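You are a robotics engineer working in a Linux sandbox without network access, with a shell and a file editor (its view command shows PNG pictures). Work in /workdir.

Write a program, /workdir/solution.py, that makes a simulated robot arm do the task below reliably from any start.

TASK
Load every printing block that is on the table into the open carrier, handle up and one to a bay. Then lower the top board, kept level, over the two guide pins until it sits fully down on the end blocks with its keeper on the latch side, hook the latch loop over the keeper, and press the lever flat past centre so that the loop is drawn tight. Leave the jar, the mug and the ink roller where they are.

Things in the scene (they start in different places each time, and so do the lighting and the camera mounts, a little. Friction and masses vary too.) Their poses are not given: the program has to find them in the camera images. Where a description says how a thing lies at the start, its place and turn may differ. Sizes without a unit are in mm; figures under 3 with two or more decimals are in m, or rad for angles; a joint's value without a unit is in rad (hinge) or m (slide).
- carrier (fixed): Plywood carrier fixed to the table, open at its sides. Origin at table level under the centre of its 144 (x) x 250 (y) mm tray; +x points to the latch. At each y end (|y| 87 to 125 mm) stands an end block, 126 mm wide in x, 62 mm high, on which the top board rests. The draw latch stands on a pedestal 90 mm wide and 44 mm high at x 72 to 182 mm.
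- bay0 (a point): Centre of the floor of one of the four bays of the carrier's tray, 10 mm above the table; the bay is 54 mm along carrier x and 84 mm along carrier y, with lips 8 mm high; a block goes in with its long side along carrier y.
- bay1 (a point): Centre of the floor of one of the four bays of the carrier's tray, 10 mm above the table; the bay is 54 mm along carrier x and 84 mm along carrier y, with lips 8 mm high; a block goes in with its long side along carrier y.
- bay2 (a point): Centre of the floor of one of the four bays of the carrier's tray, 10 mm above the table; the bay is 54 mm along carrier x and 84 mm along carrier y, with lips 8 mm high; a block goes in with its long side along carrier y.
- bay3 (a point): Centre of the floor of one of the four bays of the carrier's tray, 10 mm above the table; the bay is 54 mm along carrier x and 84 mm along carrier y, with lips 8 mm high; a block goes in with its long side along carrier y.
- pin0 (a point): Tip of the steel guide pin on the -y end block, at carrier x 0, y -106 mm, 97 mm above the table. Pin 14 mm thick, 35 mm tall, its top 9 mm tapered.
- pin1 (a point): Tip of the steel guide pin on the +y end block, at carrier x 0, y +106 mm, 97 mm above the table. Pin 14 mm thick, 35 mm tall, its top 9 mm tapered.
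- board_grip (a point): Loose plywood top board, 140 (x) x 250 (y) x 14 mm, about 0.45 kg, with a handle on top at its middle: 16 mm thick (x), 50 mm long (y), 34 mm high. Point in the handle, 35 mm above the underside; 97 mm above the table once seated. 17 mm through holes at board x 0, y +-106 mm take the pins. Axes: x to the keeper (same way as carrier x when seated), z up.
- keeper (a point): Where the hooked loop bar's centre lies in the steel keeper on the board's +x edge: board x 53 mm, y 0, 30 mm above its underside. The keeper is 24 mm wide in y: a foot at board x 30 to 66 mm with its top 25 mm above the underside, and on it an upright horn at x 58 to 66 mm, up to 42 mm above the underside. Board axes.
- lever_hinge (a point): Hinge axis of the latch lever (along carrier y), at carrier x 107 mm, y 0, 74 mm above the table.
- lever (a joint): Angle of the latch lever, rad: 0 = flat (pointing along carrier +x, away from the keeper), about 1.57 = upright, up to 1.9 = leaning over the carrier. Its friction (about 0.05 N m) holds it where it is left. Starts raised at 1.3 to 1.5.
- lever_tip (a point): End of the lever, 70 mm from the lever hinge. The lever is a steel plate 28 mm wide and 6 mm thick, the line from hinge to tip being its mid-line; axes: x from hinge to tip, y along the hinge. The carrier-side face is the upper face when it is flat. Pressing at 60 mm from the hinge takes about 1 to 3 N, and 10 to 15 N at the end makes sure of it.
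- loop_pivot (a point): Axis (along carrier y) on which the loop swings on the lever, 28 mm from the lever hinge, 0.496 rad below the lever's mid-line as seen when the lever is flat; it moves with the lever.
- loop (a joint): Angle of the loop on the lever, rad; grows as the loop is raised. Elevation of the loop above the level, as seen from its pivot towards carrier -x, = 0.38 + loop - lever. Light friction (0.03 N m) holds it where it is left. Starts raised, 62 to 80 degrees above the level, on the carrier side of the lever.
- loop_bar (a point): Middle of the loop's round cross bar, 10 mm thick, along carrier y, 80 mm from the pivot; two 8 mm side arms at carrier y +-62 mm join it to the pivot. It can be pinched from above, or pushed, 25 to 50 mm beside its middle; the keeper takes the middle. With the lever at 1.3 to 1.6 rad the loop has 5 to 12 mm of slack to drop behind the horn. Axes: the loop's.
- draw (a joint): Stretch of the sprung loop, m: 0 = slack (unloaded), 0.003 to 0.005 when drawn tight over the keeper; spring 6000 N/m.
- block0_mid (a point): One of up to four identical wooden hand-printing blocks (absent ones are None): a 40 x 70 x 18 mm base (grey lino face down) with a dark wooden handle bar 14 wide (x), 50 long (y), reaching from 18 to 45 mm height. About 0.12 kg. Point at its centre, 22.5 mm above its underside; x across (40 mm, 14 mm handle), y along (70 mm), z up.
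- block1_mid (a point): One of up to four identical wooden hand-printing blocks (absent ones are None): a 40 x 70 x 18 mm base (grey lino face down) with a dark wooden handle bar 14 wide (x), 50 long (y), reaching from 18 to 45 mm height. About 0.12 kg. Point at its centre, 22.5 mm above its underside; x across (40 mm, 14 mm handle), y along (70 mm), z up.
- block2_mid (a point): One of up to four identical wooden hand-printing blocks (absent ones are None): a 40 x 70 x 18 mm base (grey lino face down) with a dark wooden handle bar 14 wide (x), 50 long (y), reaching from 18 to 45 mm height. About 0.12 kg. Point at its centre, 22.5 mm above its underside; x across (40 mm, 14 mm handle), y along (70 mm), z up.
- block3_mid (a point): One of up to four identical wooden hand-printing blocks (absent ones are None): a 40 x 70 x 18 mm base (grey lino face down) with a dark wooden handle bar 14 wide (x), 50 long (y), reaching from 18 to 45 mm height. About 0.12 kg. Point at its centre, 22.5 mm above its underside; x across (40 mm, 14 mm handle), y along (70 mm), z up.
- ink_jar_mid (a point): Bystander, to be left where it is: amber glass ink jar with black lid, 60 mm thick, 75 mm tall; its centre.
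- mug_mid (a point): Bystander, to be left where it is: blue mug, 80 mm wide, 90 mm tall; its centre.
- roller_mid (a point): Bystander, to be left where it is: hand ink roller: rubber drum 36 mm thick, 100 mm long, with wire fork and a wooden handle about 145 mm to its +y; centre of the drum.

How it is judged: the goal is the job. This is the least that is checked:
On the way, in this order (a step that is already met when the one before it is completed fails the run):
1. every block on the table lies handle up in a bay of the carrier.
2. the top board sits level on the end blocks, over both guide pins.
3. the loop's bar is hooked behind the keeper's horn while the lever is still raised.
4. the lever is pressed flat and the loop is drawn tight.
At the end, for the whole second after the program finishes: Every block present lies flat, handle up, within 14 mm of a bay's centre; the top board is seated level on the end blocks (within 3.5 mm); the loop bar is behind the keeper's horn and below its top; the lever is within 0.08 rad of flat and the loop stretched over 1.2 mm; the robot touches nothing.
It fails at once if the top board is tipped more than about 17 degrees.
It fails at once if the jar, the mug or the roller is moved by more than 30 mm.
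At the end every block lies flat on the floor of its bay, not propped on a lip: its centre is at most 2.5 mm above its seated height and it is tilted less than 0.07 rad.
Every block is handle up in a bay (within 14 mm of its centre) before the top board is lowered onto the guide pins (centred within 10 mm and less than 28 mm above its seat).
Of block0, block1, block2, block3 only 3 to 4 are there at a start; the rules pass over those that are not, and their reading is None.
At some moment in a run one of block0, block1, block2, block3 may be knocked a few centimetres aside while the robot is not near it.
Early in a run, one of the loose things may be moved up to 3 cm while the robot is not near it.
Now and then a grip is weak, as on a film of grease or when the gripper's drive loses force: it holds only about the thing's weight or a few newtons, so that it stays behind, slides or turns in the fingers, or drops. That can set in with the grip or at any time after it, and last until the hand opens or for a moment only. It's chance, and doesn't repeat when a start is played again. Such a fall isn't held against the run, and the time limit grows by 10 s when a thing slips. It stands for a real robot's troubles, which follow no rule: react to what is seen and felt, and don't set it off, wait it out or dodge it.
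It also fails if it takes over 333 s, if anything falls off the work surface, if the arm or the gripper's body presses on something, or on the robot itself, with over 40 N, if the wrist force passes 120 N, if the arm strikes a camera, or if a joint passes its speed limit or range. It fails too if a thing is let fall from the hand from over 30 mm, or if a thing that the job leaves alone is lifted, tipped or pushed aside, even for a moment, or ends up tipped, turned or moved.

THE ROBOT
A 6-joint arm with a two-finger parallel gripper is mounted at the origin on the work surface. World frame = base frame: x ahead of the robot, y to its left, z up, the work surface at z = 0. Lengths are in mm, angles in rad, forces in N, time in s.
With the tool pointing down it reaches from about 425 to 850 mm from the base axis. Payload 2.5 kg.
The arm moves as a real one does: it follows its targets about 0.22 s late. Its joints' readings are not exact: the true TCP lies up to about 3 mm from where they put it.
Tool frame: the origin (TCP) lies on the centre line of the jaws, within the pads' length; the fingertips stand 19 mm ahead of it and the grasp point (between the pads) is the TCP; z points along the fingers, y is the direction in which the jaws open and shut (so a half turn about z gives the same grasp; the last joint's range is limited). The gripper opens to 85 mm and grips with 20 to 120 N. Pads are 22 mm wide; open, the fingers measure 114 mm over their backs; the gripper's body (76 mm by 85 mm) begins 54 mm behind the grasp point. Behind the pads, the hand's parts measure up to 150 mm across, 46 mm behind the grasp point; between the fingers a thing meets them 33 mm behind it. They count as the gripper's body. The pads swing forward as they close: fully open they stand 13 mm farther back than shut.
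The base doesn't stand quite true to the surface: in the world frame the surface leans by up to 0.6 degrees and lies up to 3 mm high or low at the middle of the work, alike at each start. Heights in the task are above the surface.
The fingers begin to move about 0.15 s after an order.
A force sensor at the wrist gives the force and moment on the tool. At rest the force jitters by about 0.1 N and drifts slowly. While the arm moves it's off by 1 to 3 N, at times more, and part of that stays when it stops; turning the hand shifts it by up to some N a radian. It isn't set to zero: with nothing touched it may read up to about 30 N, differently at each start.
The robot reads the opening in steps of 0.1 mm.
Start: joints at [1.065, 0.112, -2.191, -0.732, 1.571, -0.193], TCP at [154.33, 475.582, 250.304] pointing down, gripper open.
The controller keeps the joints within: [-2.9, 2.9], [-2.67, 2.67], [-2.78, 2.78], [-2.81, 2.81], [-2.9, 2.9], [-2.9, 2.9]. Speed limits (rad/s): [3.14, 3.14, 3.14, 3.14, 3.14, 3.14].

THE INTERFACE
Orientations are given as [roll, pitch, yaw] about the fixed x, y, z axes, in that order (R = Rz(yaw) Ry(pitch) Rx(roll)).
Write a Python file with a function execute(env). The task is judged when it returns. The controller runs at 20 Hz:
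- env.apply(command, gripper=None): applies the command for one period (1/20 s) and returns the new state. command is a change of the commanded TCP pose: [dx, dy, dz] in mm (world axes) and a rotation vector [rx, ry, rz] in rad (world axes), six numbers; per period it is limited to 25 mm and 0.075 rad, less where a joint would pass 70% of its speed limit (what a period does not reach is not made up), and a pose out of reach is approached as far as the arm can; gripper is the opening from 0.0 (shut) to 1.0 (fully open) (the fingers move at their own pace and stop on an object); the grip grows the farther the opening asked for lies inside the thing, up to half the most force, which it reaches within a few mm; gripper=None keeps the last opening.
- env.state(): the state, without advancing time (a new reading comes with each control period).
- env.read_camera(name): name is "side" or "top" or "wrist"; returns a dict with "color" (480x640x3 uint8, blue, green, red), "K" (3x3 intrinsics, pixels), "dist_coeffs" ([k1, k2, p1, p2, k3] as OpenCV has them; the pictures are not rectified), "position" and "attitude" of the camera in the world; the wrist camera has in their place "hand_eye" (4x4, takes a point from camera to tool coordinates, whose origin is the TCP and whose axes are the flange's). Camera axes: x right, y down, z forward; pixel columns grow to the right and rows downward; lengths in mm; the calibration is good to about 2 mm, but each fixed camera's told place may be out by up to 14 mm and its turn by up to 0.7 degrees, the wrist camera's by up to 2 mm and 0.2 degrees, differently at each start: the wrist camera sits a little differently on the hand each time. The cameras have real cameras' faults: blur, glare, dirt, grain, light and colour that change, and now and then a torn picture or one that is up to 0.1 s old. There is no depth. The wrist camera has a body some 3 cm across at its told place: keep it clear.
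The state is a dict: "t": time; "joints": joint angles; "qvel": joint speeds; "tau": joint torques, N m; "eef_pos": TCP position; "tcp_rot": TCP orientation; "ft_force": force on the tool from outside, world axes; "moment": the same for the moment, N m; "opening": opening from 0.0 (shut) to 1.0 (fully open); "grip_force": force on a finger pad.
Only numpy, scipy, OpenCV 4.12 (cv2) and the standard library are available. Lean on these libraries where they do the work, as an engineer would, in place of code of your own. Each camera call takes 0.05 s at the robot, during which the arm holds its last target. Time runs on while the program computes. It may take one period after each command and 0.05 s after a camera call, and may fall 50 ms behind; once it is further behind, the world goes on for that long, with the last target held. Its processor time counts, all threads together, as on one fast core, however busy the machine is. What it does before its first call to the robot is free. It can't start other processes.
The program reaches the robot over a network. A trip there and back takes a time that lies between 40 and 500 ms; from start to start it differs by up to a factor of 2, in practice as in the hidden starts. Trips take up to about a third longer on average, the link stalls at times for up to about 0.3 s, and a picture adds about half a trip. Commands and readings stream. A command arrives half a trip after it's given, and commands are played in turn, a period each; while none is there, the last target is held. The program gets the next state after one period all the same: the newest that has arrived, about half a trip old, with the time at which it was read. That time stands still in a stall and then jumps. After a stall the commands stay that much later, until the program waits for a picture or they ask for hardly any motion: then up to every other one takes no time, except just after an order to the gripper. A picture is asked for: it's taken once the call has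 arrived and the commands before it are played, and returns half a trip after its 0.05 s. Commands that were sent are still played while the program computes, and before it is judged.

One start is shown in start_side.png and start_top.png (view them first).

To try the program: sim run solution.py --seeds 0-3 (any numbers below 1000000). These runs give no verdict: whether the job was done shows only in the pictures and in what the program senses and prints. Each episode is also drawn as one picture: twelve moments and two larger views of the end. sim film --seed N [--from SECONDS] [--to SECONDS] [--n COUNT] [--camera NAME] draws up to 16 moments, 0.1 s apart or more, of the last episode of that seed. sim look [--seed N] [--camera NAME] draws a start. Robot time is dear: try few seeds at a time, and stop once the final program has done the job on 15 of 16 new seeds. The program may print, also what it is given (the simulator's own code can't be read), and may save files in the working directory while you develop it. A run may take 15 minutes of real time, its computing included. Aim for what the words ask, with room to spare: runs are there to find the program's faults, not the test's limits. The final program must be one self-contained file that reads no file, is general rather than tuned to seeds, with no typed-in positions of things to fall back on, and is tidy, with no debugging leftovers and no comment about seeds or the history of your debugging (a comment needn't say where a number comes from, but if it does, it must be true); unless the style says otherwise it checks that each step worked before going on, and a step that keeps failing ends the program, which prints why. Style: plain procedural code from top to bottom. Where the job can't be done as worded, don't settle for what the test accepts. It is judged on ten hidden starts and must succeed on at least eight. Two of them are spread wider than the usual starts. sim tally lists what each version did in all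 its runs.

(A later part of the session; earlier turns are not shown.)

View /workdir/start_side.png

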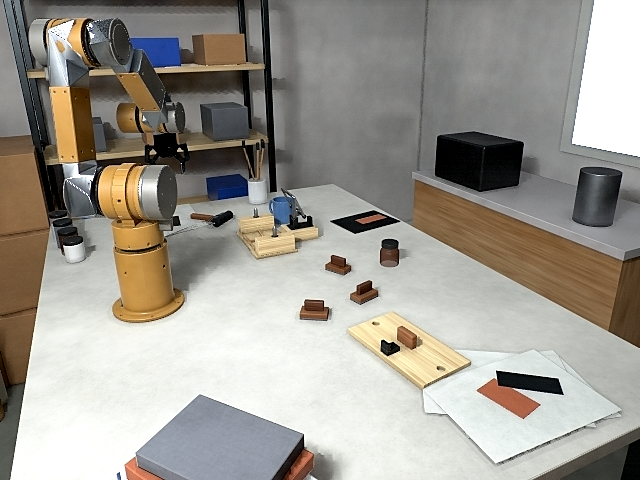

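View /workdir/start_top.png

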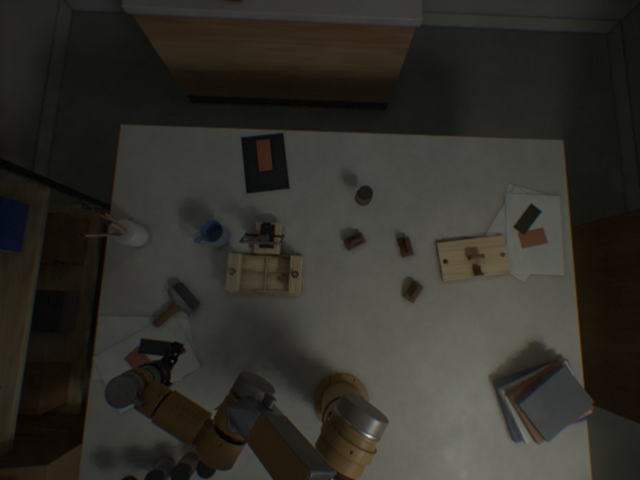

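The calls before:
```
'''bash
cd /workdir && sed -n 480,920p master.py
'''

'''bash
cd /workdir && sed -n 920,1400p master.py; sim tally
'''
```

```text
    starts = [T for group in groups for T in search(view, BLOCK, group, 21, others)[:2]]
    loose = (6, 6, 4, 0.15, 0.15, 0.15)
    T, merit = best_block(views, starts, loose, others)
    if fallen(T):
        nudged = [turned(T, T[:3, 1] * a) for a in (-0.15, 0, 0.15)]
        T, merit = best_block(views, [T] + search(view, BLOCK, nudged, 6, others), loose, others)
    return (T, merit) if merit > max(standing[1] + 0.05, 1.3 if fallen(T) else 0) else standing


def find_blocks(views, scene, around=None):
    """Poses of the blocks in the first wrist picture; with around, only those near that pose, nearest first.

    Blocks are taken to stand on the table, except close to where one has fallen.
    """
    view, carrier, falls = views[0], scene["carrier"], scene["falls"]
    keep_out = [(carrier, PEDESTAL), (scene["board"], (-30, 30, -50, 50))]
    if falls:
        keep_out += [(carrier, (x - 27, x + 27, y - 42, y + 42)) for x, y in scene["filled"]]
    else:
        keep_out += [(carrier, TRAY), (scene["board"], (-55, 55, -110, 110))]
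    x, y = view["tool"][:2, 3]
    grid = ground_grid(x - 340, x + 340, y - 340, y + 340)
    seen = in_sight(view, grid.reshape(-1, 3), ()).reshape(grid.shape[:2])
    wood = sample(block_colours(view)[0], view, grid) * (seen & open_ground(grid, keep_out))
    wood = cv2.GaussianBlur(cv2.blur(wood, (2, 2)) ** 3, (0, 0), 2.5)
    patches = [grid[i] for i in peaks(wood, grid, 0.06 if falls else 0.15, 42)]
    if around is not None:
        patches = [p for p in patches if np.linalg.norm(p[:2] - around[:2, 3]) < 125]
    found = []
    for patch in patches[:5]:
        if all(not inside(T, patch, (-26, 26, -41, 41, -25, 50)) for T, _ in found):
            T, merit = fit_block(views, patch, carrier, any(distance(pose(*patch), fall) < 150 for fall in falls))
            DBG('found', view, BLOCK, T, merit)
            if merit > (0.85 if around is None else 1.0):
                found.append((T, merit))
    blocks = []
    for T, _ in sorted(found, key=lambda result: -result[1]):
        if all(distance(T, other) > 38 for other in blocks):
            blocks.append(T)
    return blocks if around is None else sorted(blocks, key=lambda T: distance(T, around))


def rod_score(view, carrier, a, b, radius):
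    """Mean edge strength along both outlines of the rods from a to b."""
    a, b = place(carrier, a)[:, None], place(carrier, b)[:, None]
    axis = a + np.linspace(0, 1, 6)[:, None] * (b - a)
    side = np.cross(b - a, axis - view["T"][:3, 3])
    side *= radius / np.linalg.norm(side, axis=-1, keepdims=True)
    normals = unit_normals(project(view, b) - project(view, a))
    outlines = np.concatenate([axis + side, axis - side], axis=1)
    return np.tanh(contrast(view, 1.5, project(view, outlines), normals) / 0.12).mean(1)


def read_latch(view, carrier):
    """Lever angle, loop elevation, whether the loop is drawn over the keeper, and the support for that."""
    levers = np.arange(-0.04, 1.92, 0.02)
    lever, elevation = (a.ravel() for a in np.meshgrid(levers, np.arange(-0.5, 1.8, 0.015)))
    possible = loop_bar(lever, elevation)[:, 2] > KEEPER[2] - 5
    lever, elevation, drawn = lever[possible], elevation[possible], levers[levers < 0.8]
    bar = np.vstack([loop_bar(lever, elevation), np.tile(KEEPER, (len(drawn), 1))])
    lever = np.r_[lever, drawn]
    pivot, score = loop_pivot(lever), 0
    for y in np.array([[0, -1, 0], [0, 1, 0]]):
        score += rod_score(view, carrier, pivot + 20 * y, pivot + 54 * y, 4)
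        score += rod_score(view, carrier, bar + 16 * y, bar + 56 * y, 5)
        score += rod_score(view, carrier, 0.8 * pivot + 0.2 * bar + 62 * y, 0.1 * pivot + 0.9 * bar + 62 * y, 4)
        score += rod_score(view, carrier, HINGE + 30 * ray(lever) + 14 * y, HINGE + 66 * ray(lever) + 14 * y, 0) / 2
    best = np.argmax(score)
    dx, _, dz = bar[best] - pivot[best]
    return lever[best], np.arctan2(dz, -dx), best >= len(elevation), score[best] / 7


# ---------------------------------------------------------------- motion

def measured(arm):
    return pose(*arm["state"]["eef_pos"], *arm["state"]["tcp_rot"][::-1])


def force(arm):
    return np.asarray(arm["state"]["ft_force"], float)


def jaw_gap(arm):
    return FULL_OPENING * arm["state"]["opening"]


def step(arm, target=None, gap=None):
    """One control period towards a new target pose, or holding the last one.

    Also keeps track of where a held thing would land: under the hand, a fall's time after the grip ended.
    """
    target = arm["target"] if target is None else target
    arm["state"] = arm["env"].apply(difference(target, arm["target"]), None if gap is None else gap / FULL_OPENING)
    arm["target"] = target
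    if arm["state"]["grip_force"] > 1 and jaw_gap(arm) > 9:
        arm["held_until"] = arm["state"]["t"]
    if arm["state"]["t"] < arm["held_until"] + 0.25:
        arm["landing"] = np.array(arm["state"]["eef_pos"])


def neutral_yaw(T):
    """Tool yaw that puts the last joint near the middle of its range."""
    return azimuth(T) - 0.2


def wound_up(T):
    """Whether a tool pose takes the last joint close to its limit."""
    return abs(wrap(heading(T) - neutral_yaw(T))) > 2.55


def segment(start, goal, speed):
    """One pose per period from start to goal, eased, turning the way the last joint allows."""
    ends = []
    for T in start, goal:
        roll, pitch, yaw = Rotation.from_matrix((T @ tool(0, 0, 0, 0))[:3, :3]).as_euler("xyz")
        ends.append(np.r_[T[:3, 3], neutral_yaw(T) + wrap(yaw - neutral_yaw(T)), pitch, roll + np.pi])
    change = ends[1] - ends[0]
    duration = 1.5 * max(np.linalg.norm(change[:3]) / speed, np.linalg.norm(change[3:]) / 1.1)
    nearest = min(NEAREST_REACH, *(np.hypot(*end[:2]) for end in ends))
    u = np.linspace(0, 1, int(duration / PERIOD) + 3)[1:, None]
    rows = ends[0] + u * u * (3 - 2 * u) * change
    rows[:, :2] *= np.maximum(1, nearest / np.hypot(rows[:, :1], rows[:, 1:2]))
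    return [pose(*row) for row in rows]


def move(arm, goal, speed=280.0):
    for T in segment(arm["target"], goal, speed):
        step(arm, T)


def wait_until(arm, done, seconds):
    """Hold still until done() is true; seconds are counted on the readings' clock, which stops in a stall."""
    until = arm["state"]["t"] + seconds
    while not done() and arm["state"]["t"] < until:
        step(arm)
    return done()


def pause(arm, seconds):
    wait_until(arm, lambda: False, seconds)


def settle(arm):
    """Wait in free space for the arm to arrive; make up any motion that the controller dropped."""
    def arrived():
        d = difference(measured(arm), goal)
        return np.linalg.norm(d[:3]) < 0.35 and np.linalg.norm(d[3:]) < 0.002

    goal = arm["target"]
    for _ in range(3):
        if wait_until(arm, arrived, 1.8):
            pause(arm, 0.1)
            return
        wait_until(arm, lambda: np.abs(arm["state"]["qvel"]).max() < 0.005, 2.0)
        arm["target"] = measured(arm)
        move(arm, goal)
    raise RuntimeError(f"the arm cannot reach {goal[:3, 3].round()}")


def hits(path, points, things, margin):
    """How many tool-frame points lie in the things' (pose, boxes) along a path."""
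    swept = np.vstack([place(T, points) for T in path])
    return sum(inside(frame, swept, box, margin).sum() for frame, boxes in things for box in boxes)


def travel(arm, goal, carrier, load=(), speed=320.0):
    """Free move by the lowest route that keeps the hand and its load (tool-frame points) off the latch.

    Stops early if the load is lost.
    """
    start, points = arm["target"], np.vstack([hand_points(jaw_gap(arm)), np.reshape(load, (-1, 3))])
    gate = place(carrier, (-12, np.copysign(215, relative(carrier, start)[1, 3]), 0))
    routes = [[goal]]
    arriving = inside(carrier, goal[:3, 3], TRAY) and not inside(carrier, start[:3, 3], AROUND_TRAY)
    if arriving and np.hypot(*gate[:2]) > NEAREST_REACH:
        routes.append([pose(*(gate[:2] - goal[:2, 3]), 0) @ goal, goal])
    for height in 205, 240:
        routes.append([raised(T, max(0, height - T[2, 3])) for T in (start, goal)] + [goal])
    for route in routes:
        path = [T for a, b in zip([start] + route, route) for T in segment(a, b, speed)]
        if not hits(path[::2], points, [(carrier, [RAISED_LATCH])], 5):
            break
    for T in path:
        if len(load) and not holding(arm):
            break
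        step(arm, T)
    settle(arm)


def follow(arm, path, limit, rest):
    """Play a path until the force differs from rest by limit; there, stop where the hand is and return True."""
    for T in path:
        step(arm, T)
        if np.linalg.norm(force(arm) - rest) > limit:
            step(arm, measured(arm))
            return True
    return False


def feel_down(arm, depth, limit, rest, speed=4.0):
    """Creep down by at most depth; True if something was met."""
    start = arm["target"]
    path = [raised(start, -d) for d in np.linspace(0, depth, int(depth / (speed * PERIOD)) + 2)]
    return follow(arm, path + path[-1:] * 16, limit, rest)


def set_gap(arm, gap):
    step(arm, gap=gap)
    wait_until(arm, lambda: abs(jaw_gap(arm) - gap) < 1.5, 3.0)


def clamp(arm, width, tolerance=4):
    """Shut the jaws; True if they press firmly on something of about this width."""
    step(arm, gap=0.0)
    wait_until(arm, lambda: jaw_gap(arm) < width + 1 or arm["state"]["grip_force"] > 20, 2.2)
    pause(arm, 0.3)
    return abs(jaw_gap(arm) - width) < tolerance and arm["state"]["grip_force"] > 20


def holding(arm):
    return jaw_gap(arm) > 9


def picture(arm, name="wrist"):
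    camera = arm["env"].read_camera(name)
    arm["state"] = arm["env"].state()
    hand = measured(arm)
    T = hand @ camera["hand_eye"] if name == "wrist" else pose(*camera["position"], *camera["attitude"][::-1])
    return {"image": camera["color"].astype(np.float32), "K": camera["K"], "dist": camera["dist_coeffs"], "T": T,
            "tool": hand, "opening": arm["state"]["opening"], "plywood": arm["plywood"], "gradients": {}}


def report(arm, text):
    print(f"{arm['state']['t']:6.1f} s  {text}")


# ---------------------------------------------------------------- finding things

def survey(arm):
    """Rough poses of the carrier, the board and the blocks from the top camera."""
    for _ in range(4):
        view = picture(arm, "top")
        carrier, carrier_score = spot(view, CARRIER_LOOK)
        board, board_score = spot(view, BOARD_LOOK, [(carrier, AROUND_TRAY)])
        if min(carrier_score, board_score) > 0.45:
            return carrier, board, spot_blocks(view, [(carrier, TRAY), (carrier, PEDESTAL), (board, TRAY)])
    raise RuntimeError("the top camera does not show the carrier and the board")


def locate(arm, name, model, rough, viewpoint, carrier, attitudes=(np.eye(4),)):
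    """Pose of the carrier or the board, fitted from a viewpoint in its own frame, and the picture used."""
    for aside in 0, 0, 20, -20:
        travel(arm, levelled(rough) @ pose(aside, 0, 0) @ viewpoint, carrier)
        view = picture(arm)
        T = search(view, model, [levelled(rough) @ pose(0, 0, 0, a) for a in np.arange(-0.12, 0.13, 0.03)], 40)[0]
        T, support = max((fit([view], model, T @ A, (10, 10, 6, 0.1, 0.004, 0.004 + tilt(A) / 2)) for A in attitudes),
                         key=lambda result: result[1])
        DBG(name, view, model, T, support)
        if support > 0.42 and distance(T, rough) < 30:
            return T, view
        if support > 0.25:
            rough = T
    raise RuntimeError(f"the wrist camera cannot make out the {name}")


def measure_carrier(arm, rough):
    """Exact pose of the carrier; also notes the colour of its plywood, to tell the blocks from it."""
    rough, _ = locate(arm, "carrier", CARRIER, rough, tool(15, 20, 290, np.pi / 2), rough)
    carrier, view = locate(arm, "carrier", CARRIER, rough, tool(0, 35, 235, np.pi / 2), rough)
    floor = place(carrier, box_faces((-57, 57, -80, 80, 10, 18), 8))
    arm["plywood"] = np.median(sample(colours(view)[0], view, floor[None]))
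    return levelled(carrier)


def sweep(arm, scene):
    """Look over the table between the carrier and the board for blocks."""
    carrier = scene["carrier"]
    first, last = azimuth(carrier), azimuth(scene["board"])
    blocks = []
    step(arm, gap=FULL_OPENING)
    for radius, share in (490, 0.3), (490, 0.72), (690, 0.72), (690, 0.3):
        a = first + share * (last - first)
        travel(arm, tool(radius * np.cos(a), radius * np.sin(a), 350, a), carrier)
        for T in find_blocks([picture(arm)], scene):
            if all(distance(T, other) > 38 for other in blocks):
                blocks.append(T)
    return blocks


def look_at_block(arm, scene, rough):
    """Close look at a place; returns the blocks around it, nearest first.

    A block that may have fallen is looked at from two places, which fixes its height and attitude.
    """
    carrier, blocks = scene["carrier"], []
    for _ in range(3):
        by_carrier = inside(carrier, rough[:3, 3], AROUND_TRAY)
        odd = fallen(rough) or (by_carrier and any(distance(rough, fall) < 100 for fall in scene["falls"]))
        step(arm, gap=FULL_OPENING if odd else BLOCK_GAP)
        if odd:
            yaw = heading(carrier) + np.pi / 2 if by_carrier else azimuth(rough) + towards_board(scene)
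            stops = [tool(*rough[:2, 3], 225, yaw) @ pose(x, y, 0) for x, y in ((-25, -40), (5, 35))]
        else:
            stops = [above(choose_grasp(scene, levelled(rough), ())[0], carrier)]
        views = []
        for T in stops:
            travel(arm, T, carrier)
            views.insert(0, picture(arm))
        blocks = find_blocks(views, scene, rough)
        if not blocks or (distance(blocks[0], rough) < 35 and (odd or not fallen(blocks[0]))):
            break
        rough = blocks[0]
    return blocks


def bay_cover(view, carrier, bay):
    """Points over the middle of a bay, and which of them show red wood and which lino."""
    x, y = bay
    points = place(carrier, box_faces((x - 18, x + 18, y - 30, y + 30, 24, 28), 4))
    wood, lino = (sample(image, view, points[None])[0] > 0.5 for image in block_colours(view))
    return points, wood, lino


def offset_in_bay(view, carrier, bay):
    """Offset from the bay's centre of a block seen lying flat in it well clear of the lips, or None."""
    others = [(carrier, CARRIER["solids"])]
    centre = carrier @ pose(*bay, BAY_FLOOR)
    starts = search(view, BLOCK, [centre @ pose(0, 0, 0, a) for a in np.arange(-0.15, 0.16, 0.05)], 12, others)
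    T, merit = best_block([view], starts[:3], (4, 4, 1, 0.05, 0.005, 0.005), others)
    DBG('bay', view, BLOCK, T, merit, relative(centre, T), bay_cover(view, carrier, bay)[1].mean(), bay_cover(view, carrier, bay)[2].mean())
    if merit > 1.0 and inside(centre, place(T, BLOCK_CORNERS), (-20, 20, -35, 35), 5).all():
        return relative(centre, T)[:2, 3]
    return None


def check_bays(arm, scene):
    """Bring the list of filled bays up to date; returns the places in the tray where a block lies amiss."""
    carrier, filled, amiss = scene["carrier"], [], []
    step(arm, gap=FULL_OPENING)
    travel(arm, carrier @ tool(0, -5, 235, np.pi / 2), carrier)
    view = picture(arm)
    for bay in BAYS:
        points, wood, lino = bay_cover(view, carrier, bay)
        DBG('cover', bay, wood.mean(), lino.mean())
        if wood.mean() > 0.2 and (bay in scene["filled"] or offset_in_bay(view, carrier, bay) is not None):
            filled.append(bay)
        elif wood.mean() > 0.1 and (wood | lino).mean() > 0.25:
            amiss.append(pose(*points[wood | lino, :2].mean(0), carrier[2, 3]))
    scene["filled"] = filled
    return amiss


def slipped(view, held):
    """Poses that a held thing may have taken by sliding out of the jaws or turning between them."""
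    return [view["tool"] @ pose(0, 0, slide, 0, turn) @ held
            for slide in (0, 5, 10, 15) for turn in (-0.24, -0.12, 0, 0.12, 0.24)]


def block_in_hand(arm, held):
    """The held block's likeliest pose in the tool frame, and how much lower than that it may hang."""
    view = picture(arm)
    _, merit = best_block([view], [view["tool"] @ held], (0.5, 1.5, 0.5, 0.02, 0.005, 0.005))
    other, other_merit = best_block([view], search(view, BLOCK, slipped(view, held), 8)[:3], (2, 3, 2, 0.02, 0.01, 0.05))
    DBG('in_hand', view, BLOCK, other, merit, other_merit, relative(view["tool"] @ held, other))
    if other_merit > merit + 0.3:
        return relative(view["tool"], other), 3.0
    return held, max(0, lowest(view["tool"] @ held) - lowest(other)) * (other_merit > merit)


def board_in_hand(arm, held):
    """Pose of the held board in the tool frame, seen afresh."""
    view = picture(arm)
    T, support = fit([view], BOARD, view["tool"] @ held, (2, 2, 2, 0.02, 0.003, 0.02))
    if support < 0.45:
        T, support = max([(T, support + 0.05)] + [fit([view], BOARD, start, (2, 4, 3, 0.02, 0.003, 0.06))
                                                  for start in slipped(view, held)], key=lambda result: result[1])
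    DBG('in_hand', view, BOARD, T, support, relative(view["tool"] @ held, T))
    return relative(view["tool"], T) if support > 0.35 else held


# ---------------------------------------------------------------- blocks

def handle_yaw(block):
    """Direction in which the handle of a fallen block points."""
    return np.arctan2(block[1, 2], block[0, 2])


def towards_board(scene):
    """Quarter turn from the outward direction to the way round the base from the carrier to the board."""
    return np.copysign(np.pi / 2, azimuth(scene["board"]) - azimuth(scene["carrier"]))


def grasp_options(block):
    """Ways to grip a block from above: (TCP, yaw of the jaws' travel, approach gap, width, penalty)."""
    across, along, up = block[:3, :3].T
    if not fallen(block):
        rise = max(0, 25 * np.sin(tilt(block)) - 3)
        return [(place(block, (0, shift, BLOCK_GRIP)) + (0, 0, rise), heading(block), gap, 14, abs(shift) / 5 + (gap < BLOCK_GAP))
                for shift in (0, -12, 12) for gap in (BLOCK_GAP, 26)]
    heights = place(block, BLOCK_CORNERS)[:, 2]
    options = []
    for axis, centre, gap, width, penalty in (along, 9, FULL_OPENING, 70, 2), (across, 9, 64, 40, 1), (up, 21, 72, 42, 0):
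        if abs(axis[2]) < (0.4 if axis is not up else 0.75):
            x, y, z = place(block, (0, 0, centre))
            z = max(z + 3, heights.max() - 27, heights.min() + 24)
            options.append(((x, y, z), np.arctan2(axis[1], axis[0]), gap, width, penalty))
    return options


def choose_grasp(scene, block, neighbours):
    """The grasp that keeps clearest of everything and suits the set-down: (pose, gap, width, blocked)."""
    carrier = scene["carrier"]
    handy = handle_yaw(block) - towards_board(scene) if fallen(block) else heading(carrier) + 1.2
    things = [(carrier, CARRIER["solids"]), (scene["board"], BOARD["solids"])]
    things += [(T, BLOCK["solids"]) for T in [*neighbours, *(carrier @ pose(*bay, BAY_FLOOR) for bay in scene["filled"])]]
    choices = []
    for position, jaw_yaw, gap, width, penalty in grasp_options(block):
        points = hand_points(gap)
        for yaw in jaw_yaw - np.pi / 2, jaw_yaw + np.pi / 2:
            grasp = tool(*position, yaw)
            path = [raised(grasp, dz) for dz in (0, 12, 25, 50, 75, 100)]
            blocked = hits(path[:3], points, things, 0.5)
            cost = penalty + 20 * bool(blocked) + blocked / 10 + abs(wrap(yaw - handy)) / 2
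            cost += min(hits(path, points, [(carrier, [RAISED_LATCH])], 4) / 4, 10)
            cost += 100 * wound_up(grasp)
            choices.append((cost, (grasp, gap, width, blocked)))
    if not choices:
        raise RuntimeError("a block lies in an attitude that cannot be gripped from above")
    return min(choices, key=lambda choice: choice[0])[1]


def above(grasp, carrier, load=()):
    """Lowest pose over a grasp from which the hand can look and travel."""
    points = np.vstack([hand_points(BLOCK_GAP), np.reshape(load, (-1, 3))])
    for height in max(HOVER, grasp[2, 3] + 60), 205, 240:
        T = raised(grasp, height - grasp[2, 3])
        if not hits([T], points, [(carrier, [RAISED_LATCH])], 5):
            break
    return T
```

```text

def way_down(goal, carrier, loaded):
    """Waypoints above a pose; in the tray they swerve to take the knuckles under the raised loop."""
    x, _, z = relative(carrier, goal)[:3, 3]
    if not inside(carrier, goal[:3, 3], (6, 72, -90, 90)) or z > 80:
        return [raised(goal, 30 if not loaded else 16)]
    back = min(x - 6, 24)
    steps = [(back, 62), (back, 20), (0, 16)] if loaded else [(back + 6, 62), (back + 6, 35), (5, 25)]
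    return [pose(*(carrier[:3, 0] * -dx + (0, 0, dz))) @ goal for dx, dz in steps]


def let_go(arm, gap, carrier):
    """Open the jaws and rise to travelling height."""
    set_gap(arm, gap)
    down = arm["target"]
    for T in [*way_down(down, carrier, False)[::-1], above(down, carrier)]:
        move(arm, T, 160)


def pick_block(arm, scene, block, neighbours):
    """Lift a block; returns its pose in the tool frame, or None.

    The hand feels its way down to a block that lies in a tight spot or is not flat on the table.
    """
    carrier = scene["carrier"]
    grasp, gap, width, blocked = choose_grasp(scene, block, neighbours)
    DBG('grasp', grasp, gap, width, blocked)
    held = relative(grasp, block)
    top = above(grasp, carrier)
    step(arm, gap=gap)
    if distance(top, arm["target"]) > 35 or np.linalg.norm(difference(top, arm["target"])[3:]) > 0.3:
        travel(arm, top, carrier)
    careful = blocked or tilt(block) > 0.03 or block[2, 3] > carrier[2, 3] + 6
    for T in way_down(grasp, carrier, False):
        move(arm, raised(T, 12 * bool(careful)))
    if careful:
        move(arm, raised(grasp, arm["target"][2, 3] - grasp[2, 3]))
        pause(arm, 1.0)
        feel_down(arm, arm["target"][2, 3] - grasp[2, 3], 6, force(arm), 6.0)
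    else:
        move(arm, grasp, 90)
        settle(arm)
    arm["landing"] = grasp[:3, 3]
    if arm["target"][2, 3] > grasp[2, 3] + 12 or not clamp(arm, width, 4 if width == 14 else 12):
        let_go(arm, gap, carrier)
        return None
    load = place(held, BLOCK_CORNERS)
    top = above(grasp, carrier, load)
    for T in [*way_down(grasp, carrier, True)[:0:-1], raised(top, max(0, PIN_TIP + 12 - lowest(top @ held)))]:
        move(arm, T, 200)
    return held


def set_block(arm, scene, held, bay):
    """Carry the held block to a bay and set it down; True if it was felt and seen to lie there.

    How far across the bay each block lands from its centre corrects the aim for the next.
    """
    carrier = scene["carrier"]
    hover = carrier @ tool(*bay, HOVER - carrier[2, 3], np.pi / 2)
    hung = tool(0, 0, 0, 0) @ pose(held[0, 3], 0, -BLOCK_GRIP, np.pi / 2)
    travel(arm, hover, carrier, place(hung, BLOCK_CORNERS))
    if not holding(arm):
        return False
    held, doubt = block_in_hand(arm, hung)
    base = place(tool(0, 0, 0, np.pi / 2) @ held, corners(BLOCK["solids"][0]))
    x, y, _ = base.mean(0)
    goal = carrier @ tool(bay[0] + scene["aim"] - x, bay[1] - y, BAY_FLOOR - base[:, 2].min(), np.pi / 2)
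    for T in way_down(goal, carrier, True):
        move(arm, raised(T, max(0, doubt - 8)), 170)
        if not holding(arm):
            move(arm, raised(arm["target"], 10))
            let_go(arm, BLOCK_GAP, carrier)
            return False
    rest = force(arm)
    if not follow(arm, segment(arm["target"], raised(goal, 3 + doubt), 25), 10, rest):
        feel_down(arm, 9 + doubt, 5, rest)
    on_floor = holding(arm) and measured(arm)[2, 3] - goal[2, 3] < 4.5
    DBG('set', measured(arm)[2, 3] - goal[2, 3], force(arm) - rest)
    let_go(arm, BLOCK_GAP, carrier)
    travel(arm, carrier @ tool(bay[0] / 2, bay[1] - 15, HOVER + 10, np.pi / 2), carrier)
    view = picture(arm)
    offset = offset_in_bay(view, carrier, bay)
    if offset is not None:
        scene["aim"] = np.clip(scene["aim"] - 0.7 * offset[0], -4, 4)
    return offset is not None or (on_floor and bay_cover(view, carrier, bay)[1].mean() > 0.5)


def elbow_room(scene, points, neighbours):
    """By how much there is room at each point to stand a fallen block up."""
    def gap_to(T, box):
        p = place(np.linalg.inv(T), points)[:, :2]
        return np.linalg.norm(p - np.clip(p, box[0::2], box[1::2]), axis=1)

    gaps = [gap_to(scene["carrier"], TRAY) - 135, gap_to(scene["carrier"], PEDESTAL) - 135, gap_to(scene["board"], TRAY) - 65]
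    return np.min(gaps + [gap_to(levelled(T), (0, 0, 0, 0)) - 140 for T in neighbours], axis=0)


def stand_up(arm, carrier, block):
    """Grip a fallen block with the hand leaning one way, lean it the other way and let the block settle on its base."""
    yaw = handle_yaw(block)
    axis = np.array([np.sin(yaw), -np.cos(yaw), 0])
    position, _, gap, width, _ = min(grasp_options(block), key=lambda option: abs(np.cos(option[1] - yaw)))
    grasp = turned(tool(*position, yaw), -0.52 * axis)
    release = turned(grasp, min(1.4, tilt(block) - 0.2) * axis)
    release = raised(release, lowest(block) + 9 - lowest(release @ relative(grasp, block)))
    step(arm, gap=gap)
    travel(arm, tool(*position[:2], HOVER, yaw), carrier)
    move(arm, raised(grasp, 45))
    move(arm, grasp, 60)
    pause(arm, 0.6)
    if clamp(arm, width, 6):
        move(arm, raised(grasp, 25), 100)
        move(arm, raised(release, 25))
        move(arm, release, 40)
        pause(arm, 0.4)
    set_gap(arm, FULL_OPENING)
    pause(arm, 0.3)
    move(arm, raised(arm["target"], 70), 120)
    move(arm, tool(*position[:2], HOVER, yaw))


def right_block(arm, scene, block, neighbours):
    """One step towards getting a fallen block upright; returns where to look for it next.

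    It is first laid in the clear with its handle pointing round the base towards the board,
    the direction in which the wrist can lean far both ways.
    """
    carrier = scene["carrier"]
    side, between = towards_board(scene), np.linspace(azimuth(carrier), azimuth(scene["board"]), 40)
    sites = np.array([(r * np.cos(a), r * np.sin(a), 0) for r in (480, 520, 560) for a in between])
    room = elbow_room(scene, sites, neighbours)
    in_line = abs(wrap(handle_yaw(block) - azimuth(block) - side)) < 0.4 and 450 < np.hypot(*block[:2, 3]) < 590
    if in_line and elbow_room(scene, block[None, :3, 3], neighbours)[0] > min(0, room.max() - 25):
        stand_up(arm, carrier, block)
        return pose(*block[:2, 3], carrier[2, 3], heading(block))
    held = pick_block(arm, scene, block, neighbours)
    if held is None:
        return block
    x, y, _ = sites[np.argmax(room)]
    laid = turned(block, (0, 0, np.arctan2(y, x) + side - handle_yaw(block)))
    laid = pose(x - block[0, 3], y - block[1, 3], carrier[2, 3] + 5 - lowest(block)) @ laid
    if wound_up(laid @ np.linalg.inv(held)):
        laid = turned(laid, (0, 0, np.pi))
    goal = laid @ np.linalg.inv(held)
    travel(arm, raised(goal, arm["target"][2, 3] - goal[2, 3]), carrier, place(held, BLOCK_CORNERS))
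    if not holding(arm):
        return pose(*(arm["landing"] - block[:3, 3])) @ block
    move(arm, raised(goal, 12), 150)
    follow(arm, segment(arm["target"], goal, 12), 8, force(arm))
    let_go(arm, FULL_OPENING, carrier)
    return laid


def load_blocks(arm, scene, places):
    """Work through the places where blocks may be until the bays are full or a fresh sweep finds nothing."""
    carrier = scene["carrier"]
    known, mishaps, swept, tray_clear = 3, 0, False, True
    while mishaps < 9:
        finished = len(scene["filled"]) == len(BAYS) or (swept and not places)
        if finished or not tray_clear:
            amiss = check_bays(arm, scene)
            tray_clear = not amiss
            if finished and tray_clear and len(scene["filled"]) >= known:
                return
            if finished:
                report(arm, "a block is missing from the bays")
                swept, mishaps = False, mishaps + 2
            scene["falls"] += amiss
            places = amiss[:1] + [T for T in places if not inside(carrier, T[:3, 3], (-60, 60, -87, 87))]
        if not places:
            places, swept = sweep(arm, scene), True
            continue
        places.sort(key=lambda T: fallen(T) and not inside(carrier, T[:3, 3], AROUND_TRAY))
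        blocks = look_at_block(arm, scene, places.pop(0))
        if not blocks or not (tray_clear or inside(carrier, blocks[0][:3, 3], TRAY)):
            mishaps += not tray_clear
            continue
        block, swept = blocks[0], False
        places = [T for T in places if distance(T, block) > 38]
        known = min(len(BAYS), max(known, len(scene["filled"]) + 1))
        if fallen(block):
            report(arm, "a block has fallen over")
            places.append(right_block(arm, scene, block, blocks[1:] + places))
            scene["falls"].append(places[-1])
            mishaps += 1
            continue
        free = [bay for bay in BAYS if bay not in scene["filled"]]
        if inside(carrier, block[:3, 3], TRAY):
            free.sort(key=lambda bay: distance(block, carrier @ pose(*bay, 0)))
        held = pick_block(arm, scene, block, blocks[1:])
        if held is not None and set_block(arm, scene, held, free[0]):
            scene["filled"].append(free[0])
            report(arm, f"block set in the bay at {free[0]}")
            continue
        report(arm, "a block did not reach its bay")
        mishaps += 1
        places.insert(0, pose(*arm["landing"][:2], carrier[2, 3], heading(block)))
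        scene["falls"].append(places[0])
        tray_clear = not inside(carrier, arm["landing"], AROUND_TRAY, 40)
    raise RuntimeError("the blocks keep failing to reach their bays")


# ---------------------------------------------------------------- top board

def lower_onto_pins(arm, seated):
    """Lower the held board, yielding sideways to the pins; returns how far above its seat it stopped."""
    rest, bottom, waited = force(arm), seated[2, 3] - 4, 0
    while holding(arm) and waited < 20:
        load = force(arm) - rest
        if load[2] > 9 + 0.5 * min(np.hypot(*load[:2]), 20) or np.linalg.norm(load) > 50:
            step(arm, measured(arm))
            break
        give = 0.1 * difference(measured(arm), arm["target"]) * (np.hypot(*load[:2]) > 4)
        left = arm["target"][2, 3] - bottom
        drop = min(left, PERIOD * (6 if 8 < left < 24 else 3.5))
        waited += drop < 0.01
        step(arm, pose(give[0], give[1], -drop) @ turned(arm["target"], (0, 0, give[5])))
        if int(left * 4) % 16 == 0: DBG('pin', relative(seated, measured(arm))[:3, 3], load)
    return measured(arm)[2, 3] - seated[2, 3]


def carry_board(arm, carrier, board):
    """Take the board by its handle, lower it over the pins and let go; ends with the hand above it."""
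    if tilt(board) < 0.03:
        board = levelled(board)
    grasp = board @ tool(0, 0, BOARD_GRIP, np.pi / 2)
    held = relative(grasp, board)
    step(arm, gap=BOARD_GAP)
    move(arm, raised(grasp, 45))
    move(arm, grasp, 70)
    settle(arm)
    arm["landing"] = grasp[:3, 3]
    if clamp(arm, 16):
        if inside(carrier, board[:3, 3], AROUND_TRAY):
            if follow(arm, segment(grasp, raised(grasp, 125 + carrier[2, 3] - board[2, 3]), 9), 30, force(arm)):
                raise RuntimeError("the top board is jammed on the pins")
        else:
            move(arm, raised(grasp, 120), 170)
        hover = carrier @ pose(0, 0, 120) @ np.linalg.inv(held)
        travel(arm, hover, carrier, place(held, BOARD["edges"][::4, :3]), 260)
        for dx, dy in (0, 0), (-3, 0), (0, 3), (0, -3), (3, 0):
            if not holding(arm):
                break
            held = board_in_hand(arm, held)
            seated = carrier @ pose(dx, dy, SEAT) @ np.linalg.inv(held)
            move(arm, raised(seated, PIN_TIP - SEAT + 4), 60)
            settle(arm)
            short = lower_onto_pins(arm, seated)
            DBG('short', short)
            if short < 20:
                break
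            report(arm, "the top board caught on a pin")
            move(arm, raised(arm["target"], PIN_TIP - SEAT + 12 - short), 30)
            settle(arm)
        else:
            raise RuntimeError("the top board will not go over the pins")
    set_gap(arm, BOARD_GAP)
    move(arm, raised(arm["target"], 60), 200)


def board_from_top(arm, carrier):
    """Rough pose of a dropped board, with the arm swung out of the top camera's way."""
    a = azimuth(carrier) + 0.6
    travel(arm, tool(500 * np.cos(a), 500 * np.sin(a), 280, a), carrier)
    view = picture(arm, "top")
    board, score = spot(view, BOARD_LOOK, [(carrier, TRAY)])
    if score < 0.55:
        board, _ = spot(view, BOARD_LOOK)
    return raised(board, carrier[2, 3] + SEAT * inside(carrier, board[:3, 3], TRAY))


def seat_board(arm, carrier, board):
    on_pins = [pose(0, 0, dz, 0, 0, roll) for dz, roll in ((0, 0), (15, 0), (30, 0), (8, 0.08), (8, -0.08), (17, 0.16), (17, -0.16))]
    for tries_left in range(5, -1, -1):
        step(arm, gap=FULL_OPENING)
        attitudes = on_pins if inside(carrier, board[:3, 3], TRAY) else on_pins[:1]
        board, _ = locate(arm, "top board", BOARD, board, tool(0, 10, 262, np.pi / 2), carrier, attitudes)
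        off = relative(carrier @ pose(0, 0, SEAT), board)
        DBG('off', off)
        if np.hypot(*off[:2, 3]) < 6 and off[2, 3] < 4 and tilt(off) < 0.03 and abs(heading(off)) < 0.05:
            report(arm, "top board seated")
            return
        if not tries_left:
            raise RuntimeError("the top board keeps failing to reach its seat")
        carry_board(arm, carrier, board)
        left_at = pose(*arm["landing"])
        if distance(left_at, carrier) < 15:
            board = carrier @ pose(0, 0, SEAT)
        else:
            report(arm, "the top board slipped from the hand")
            if distance(left_at, board) > 10:
                board = board_from_top(arm, carrier)


# ---------------------------------------------------------------- latch

def look_at_latch(arm, carrier):
    """The carrier's frame as seen in the orientation used at the latch, and the latch's state."""
    for aside in 0, 15, -15:
        travel(arm, carrier @ tool(62, aside - 20, 235, 0), carrier)
        view = picture(arm)
        start = search(view, BOARD, [carrier @ pose(0, 0, SEAT)], 6)[0]
        board, board_support = fit([view], BOARD, start, (3, 3, 3, 0.02, 0.01, 0.01))
        frame = pose(*board[:2, 3], (carrier[2, 3] + board[2, 3] - SEAT) / 2, heading(carrier))
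        lever, elevation, drawn, support = read_latch(view, frame)
        DBG('latch', view, frame, lever, elevation, drawn, support, board_support, relative(carrier, board))
        if board_support > 0.3 and support > 0.4:
            return frame, lever, elevation, drawn
    raise RuntimeError("the wrist camera cannot make out the latch")


def fingertip_at(frame, point):
    """Tool pose, jaws along the carrier's y, with the middle of the shut fingertips at a carrier point."""
    return frame @ tool(point[0], point[1], point[2] + FINGERTIP, 0)


def hook_loop(arm, frame, lever, elevation):
    """Swing the loop down with the shut fingers, first from behind, then from above.

    The paths allow for the bar rolling on the finger, which would otherwise push the lever down.
    Returns whether the bar came to rest at the height of the keeper's foot.
    """
    def at_bar(angle, dx, dz):
        return fingertip_at(frame, loop_bar(lever, angle) + (dx, -35, dz))

    handover, behind = np.radians(45), 5 + PAD_HALF_WIDTH
    if elevation > handover + 0.1:
        move(arm, at_bar(elevation, behind + 8, 22))
        move(arm, at_bar(elevation, behind + 8, -10), 80)
        move(arm, at_bar(elevation, behind, -10), 40)
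        arc = [at_bar(e, behind, 5 * (elevation - e) - 10) for e in np.arange(elevation, handover, -0.018)]
        if follow(arm, arc, 15, force(arm)):
            move(arm, raised(arm["target"], 50), 80)
            return False
        move(arm, at_bar(handover, behind + 5, 16), 80)
        elevation = handover
    move(arm, at_bar(elevation, 1, 15), 80)
    settle(arm)
    rest = force(arm)
    last = min(elevation - 0.01, np.arcsin((KEEPER[2] + 4 - loop_pivot(lever)[2]) / 80))
    arc = [at_bar(e, 1 - 5 * (elevation - e), 5) for e in np.arange(elevation, last, -0.018)]
    move(arm, arc[0], 40)
    met = follow(arm, arc, 12, rest) or feel_down(arm, 10, 5, rest)
    bar_height = relative(frame, measured(arm))[2, 3] - FINGERTIP - 5
    DBG('hook', met, bar_height, force(arm) - rest)
    move(arm, raised(arm["target"], 70))
    return met and bar_height < KEEPER[2] + 5


def press_lever(arm, frame, lever):
    """Push the lever over along its arc and down onto its stop; returns whether it was felt to lie flat."""
    def on_lever(angle):
        return fingertip_at(frame, HINGE + 58 * ray(angle) + 3 * ray(angle + np.pi / 2) - (PAD_HALF_WIDTH, 0, 0))

    start = min(lever + 0.25, 1.85)
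    move(arm, raised(on_lever(start), 40))
    move(arm, on_lever(start), 80)
    settle(arm)
    rest = force(arm)
    angles = np.r_[np.arange(start, 0.4, -0.025), np.arange(min(start, 0.4), 0.08, -0.012)]
    met = follow(arm, [on_lever(a) for a in angles], 20, rest) or feel_down(arm, 12, 11, rest)
    lever_height = relative(frame, measured(arm))[2, 3] - FINGERTIP - 3
    DBG('press', met, lever_height, force(arm) - rest)
    move(arm, raised(arm["target"], 70))
    return met and lever_height < HINGE[2] + 3.5


def close_latch(arm, carrier):
    step(arm, gap=0.0)
    felt_hooked = felt_flat = False
    for _ in range(7):
        frame, lever, elevation, drawn = look_at_latch(arm, carrier)
        report(arm, f"lever at {lever:.2f} rad, loop " + ("drawn" if drawn else f"at {elevation:.2f} rad"))
        if drawn and felt_flat and lever < 0.45:
            return
        if felt_hooked and (drawn or loop_bar(lever, elevation)[2] < KEEPER[2] + 12):
            felt_flat = press_lever(arm, frame, lever)
        elif lever > 1.0:
            felt_hooked = hook_loop(arm, frame, lever, elevation)
        else:
            raise RuntimeError("the lever is down but the loop is not over the keeper")
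    raise RuntimeError("the latch keeps failing to close")


# ---------------------------------------------------------------- the job

def execute(env):
    arm = {"env": env, "state": env.state(), "plywood": 0.0, "held_until": -np.inf}
    arm["target"] = measured(arm)
    try:
        carrier, board, places = survey(arm)
        carrier = measure_carrier(arm, carrier)
        board = raised(board, carrier[2, 3])
        scene = {"carrier": carrier, "board": board, "filled": [], "falls": [], "aim": -1.5}
        load_blocks(arm, scene, [raised(T, carrier[2, 3]) for T in places])
        report(arm, f"{len(scene['filled'])} blocks loaded")
        seat_board(arm, carrier, board)
        close_latch(arm, carrier)
        report(arm, "latch closed: done")
    except RuntimeError as error:
        report(arm, f"stopped: {error}")
version 1, probe.py: 1 runs, on seeds 0; peak wrist force 1 N, highest fall 0 mm, largest shift of a thing to be left alone 0 mm
version 2, probe.py: 4 runs, on seeds 0,6,11,22; peak wrist force 45 N, highest fall 0 mm, largest shift of a thing to be left alone 0 mm
version 3, dev.py: 1 runs, on seeds 0; peak wrist force 13 N, highest fall 59 mm, largest shift of a thing to be left alone 0 mm
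version 4, dev.py: 2 runs, on seeds 6,22; peak wrist force 52 N, highest fall 0 mm, largest shift of a thing to be left alone 0 mm
version 5, dev.py: 2 runs, on seeds 3,7; peak wrist force 3 N, highest fall 71 mm, largest shift of a thing to be left alone 0 mm
version 6, dev.py: 2 runs, on seeds 9,11; peak wrist force 49 N, highest fall 0 mm, largest shift of a thing to be left alone 0 mm
version 7, dev.py: 2 runs, on seeds 3,7; peak wrist force 121 N, highest fall 20 mm, largest shift of a thing to be left alone 0 mm
version 8, dev.py: 2 runs, on seeds 3,7; peak wrist force 121 N, highest fall 17 mm, largest shift of a thing to be left alone 0 mm
version 9, dev.py: 2 runs, on seeds 3,7; peak wrist force 30 N, highest fall 18 mm, largest shift of a thing to be left alone 0 mm
version 10, dev.py: 2 runs, on seeds 3,7; peak wrist force 28 N, highest fall 84 mm, largest shift of a thing to be left alone 0 mm
The program as it stands hasn't run.
```

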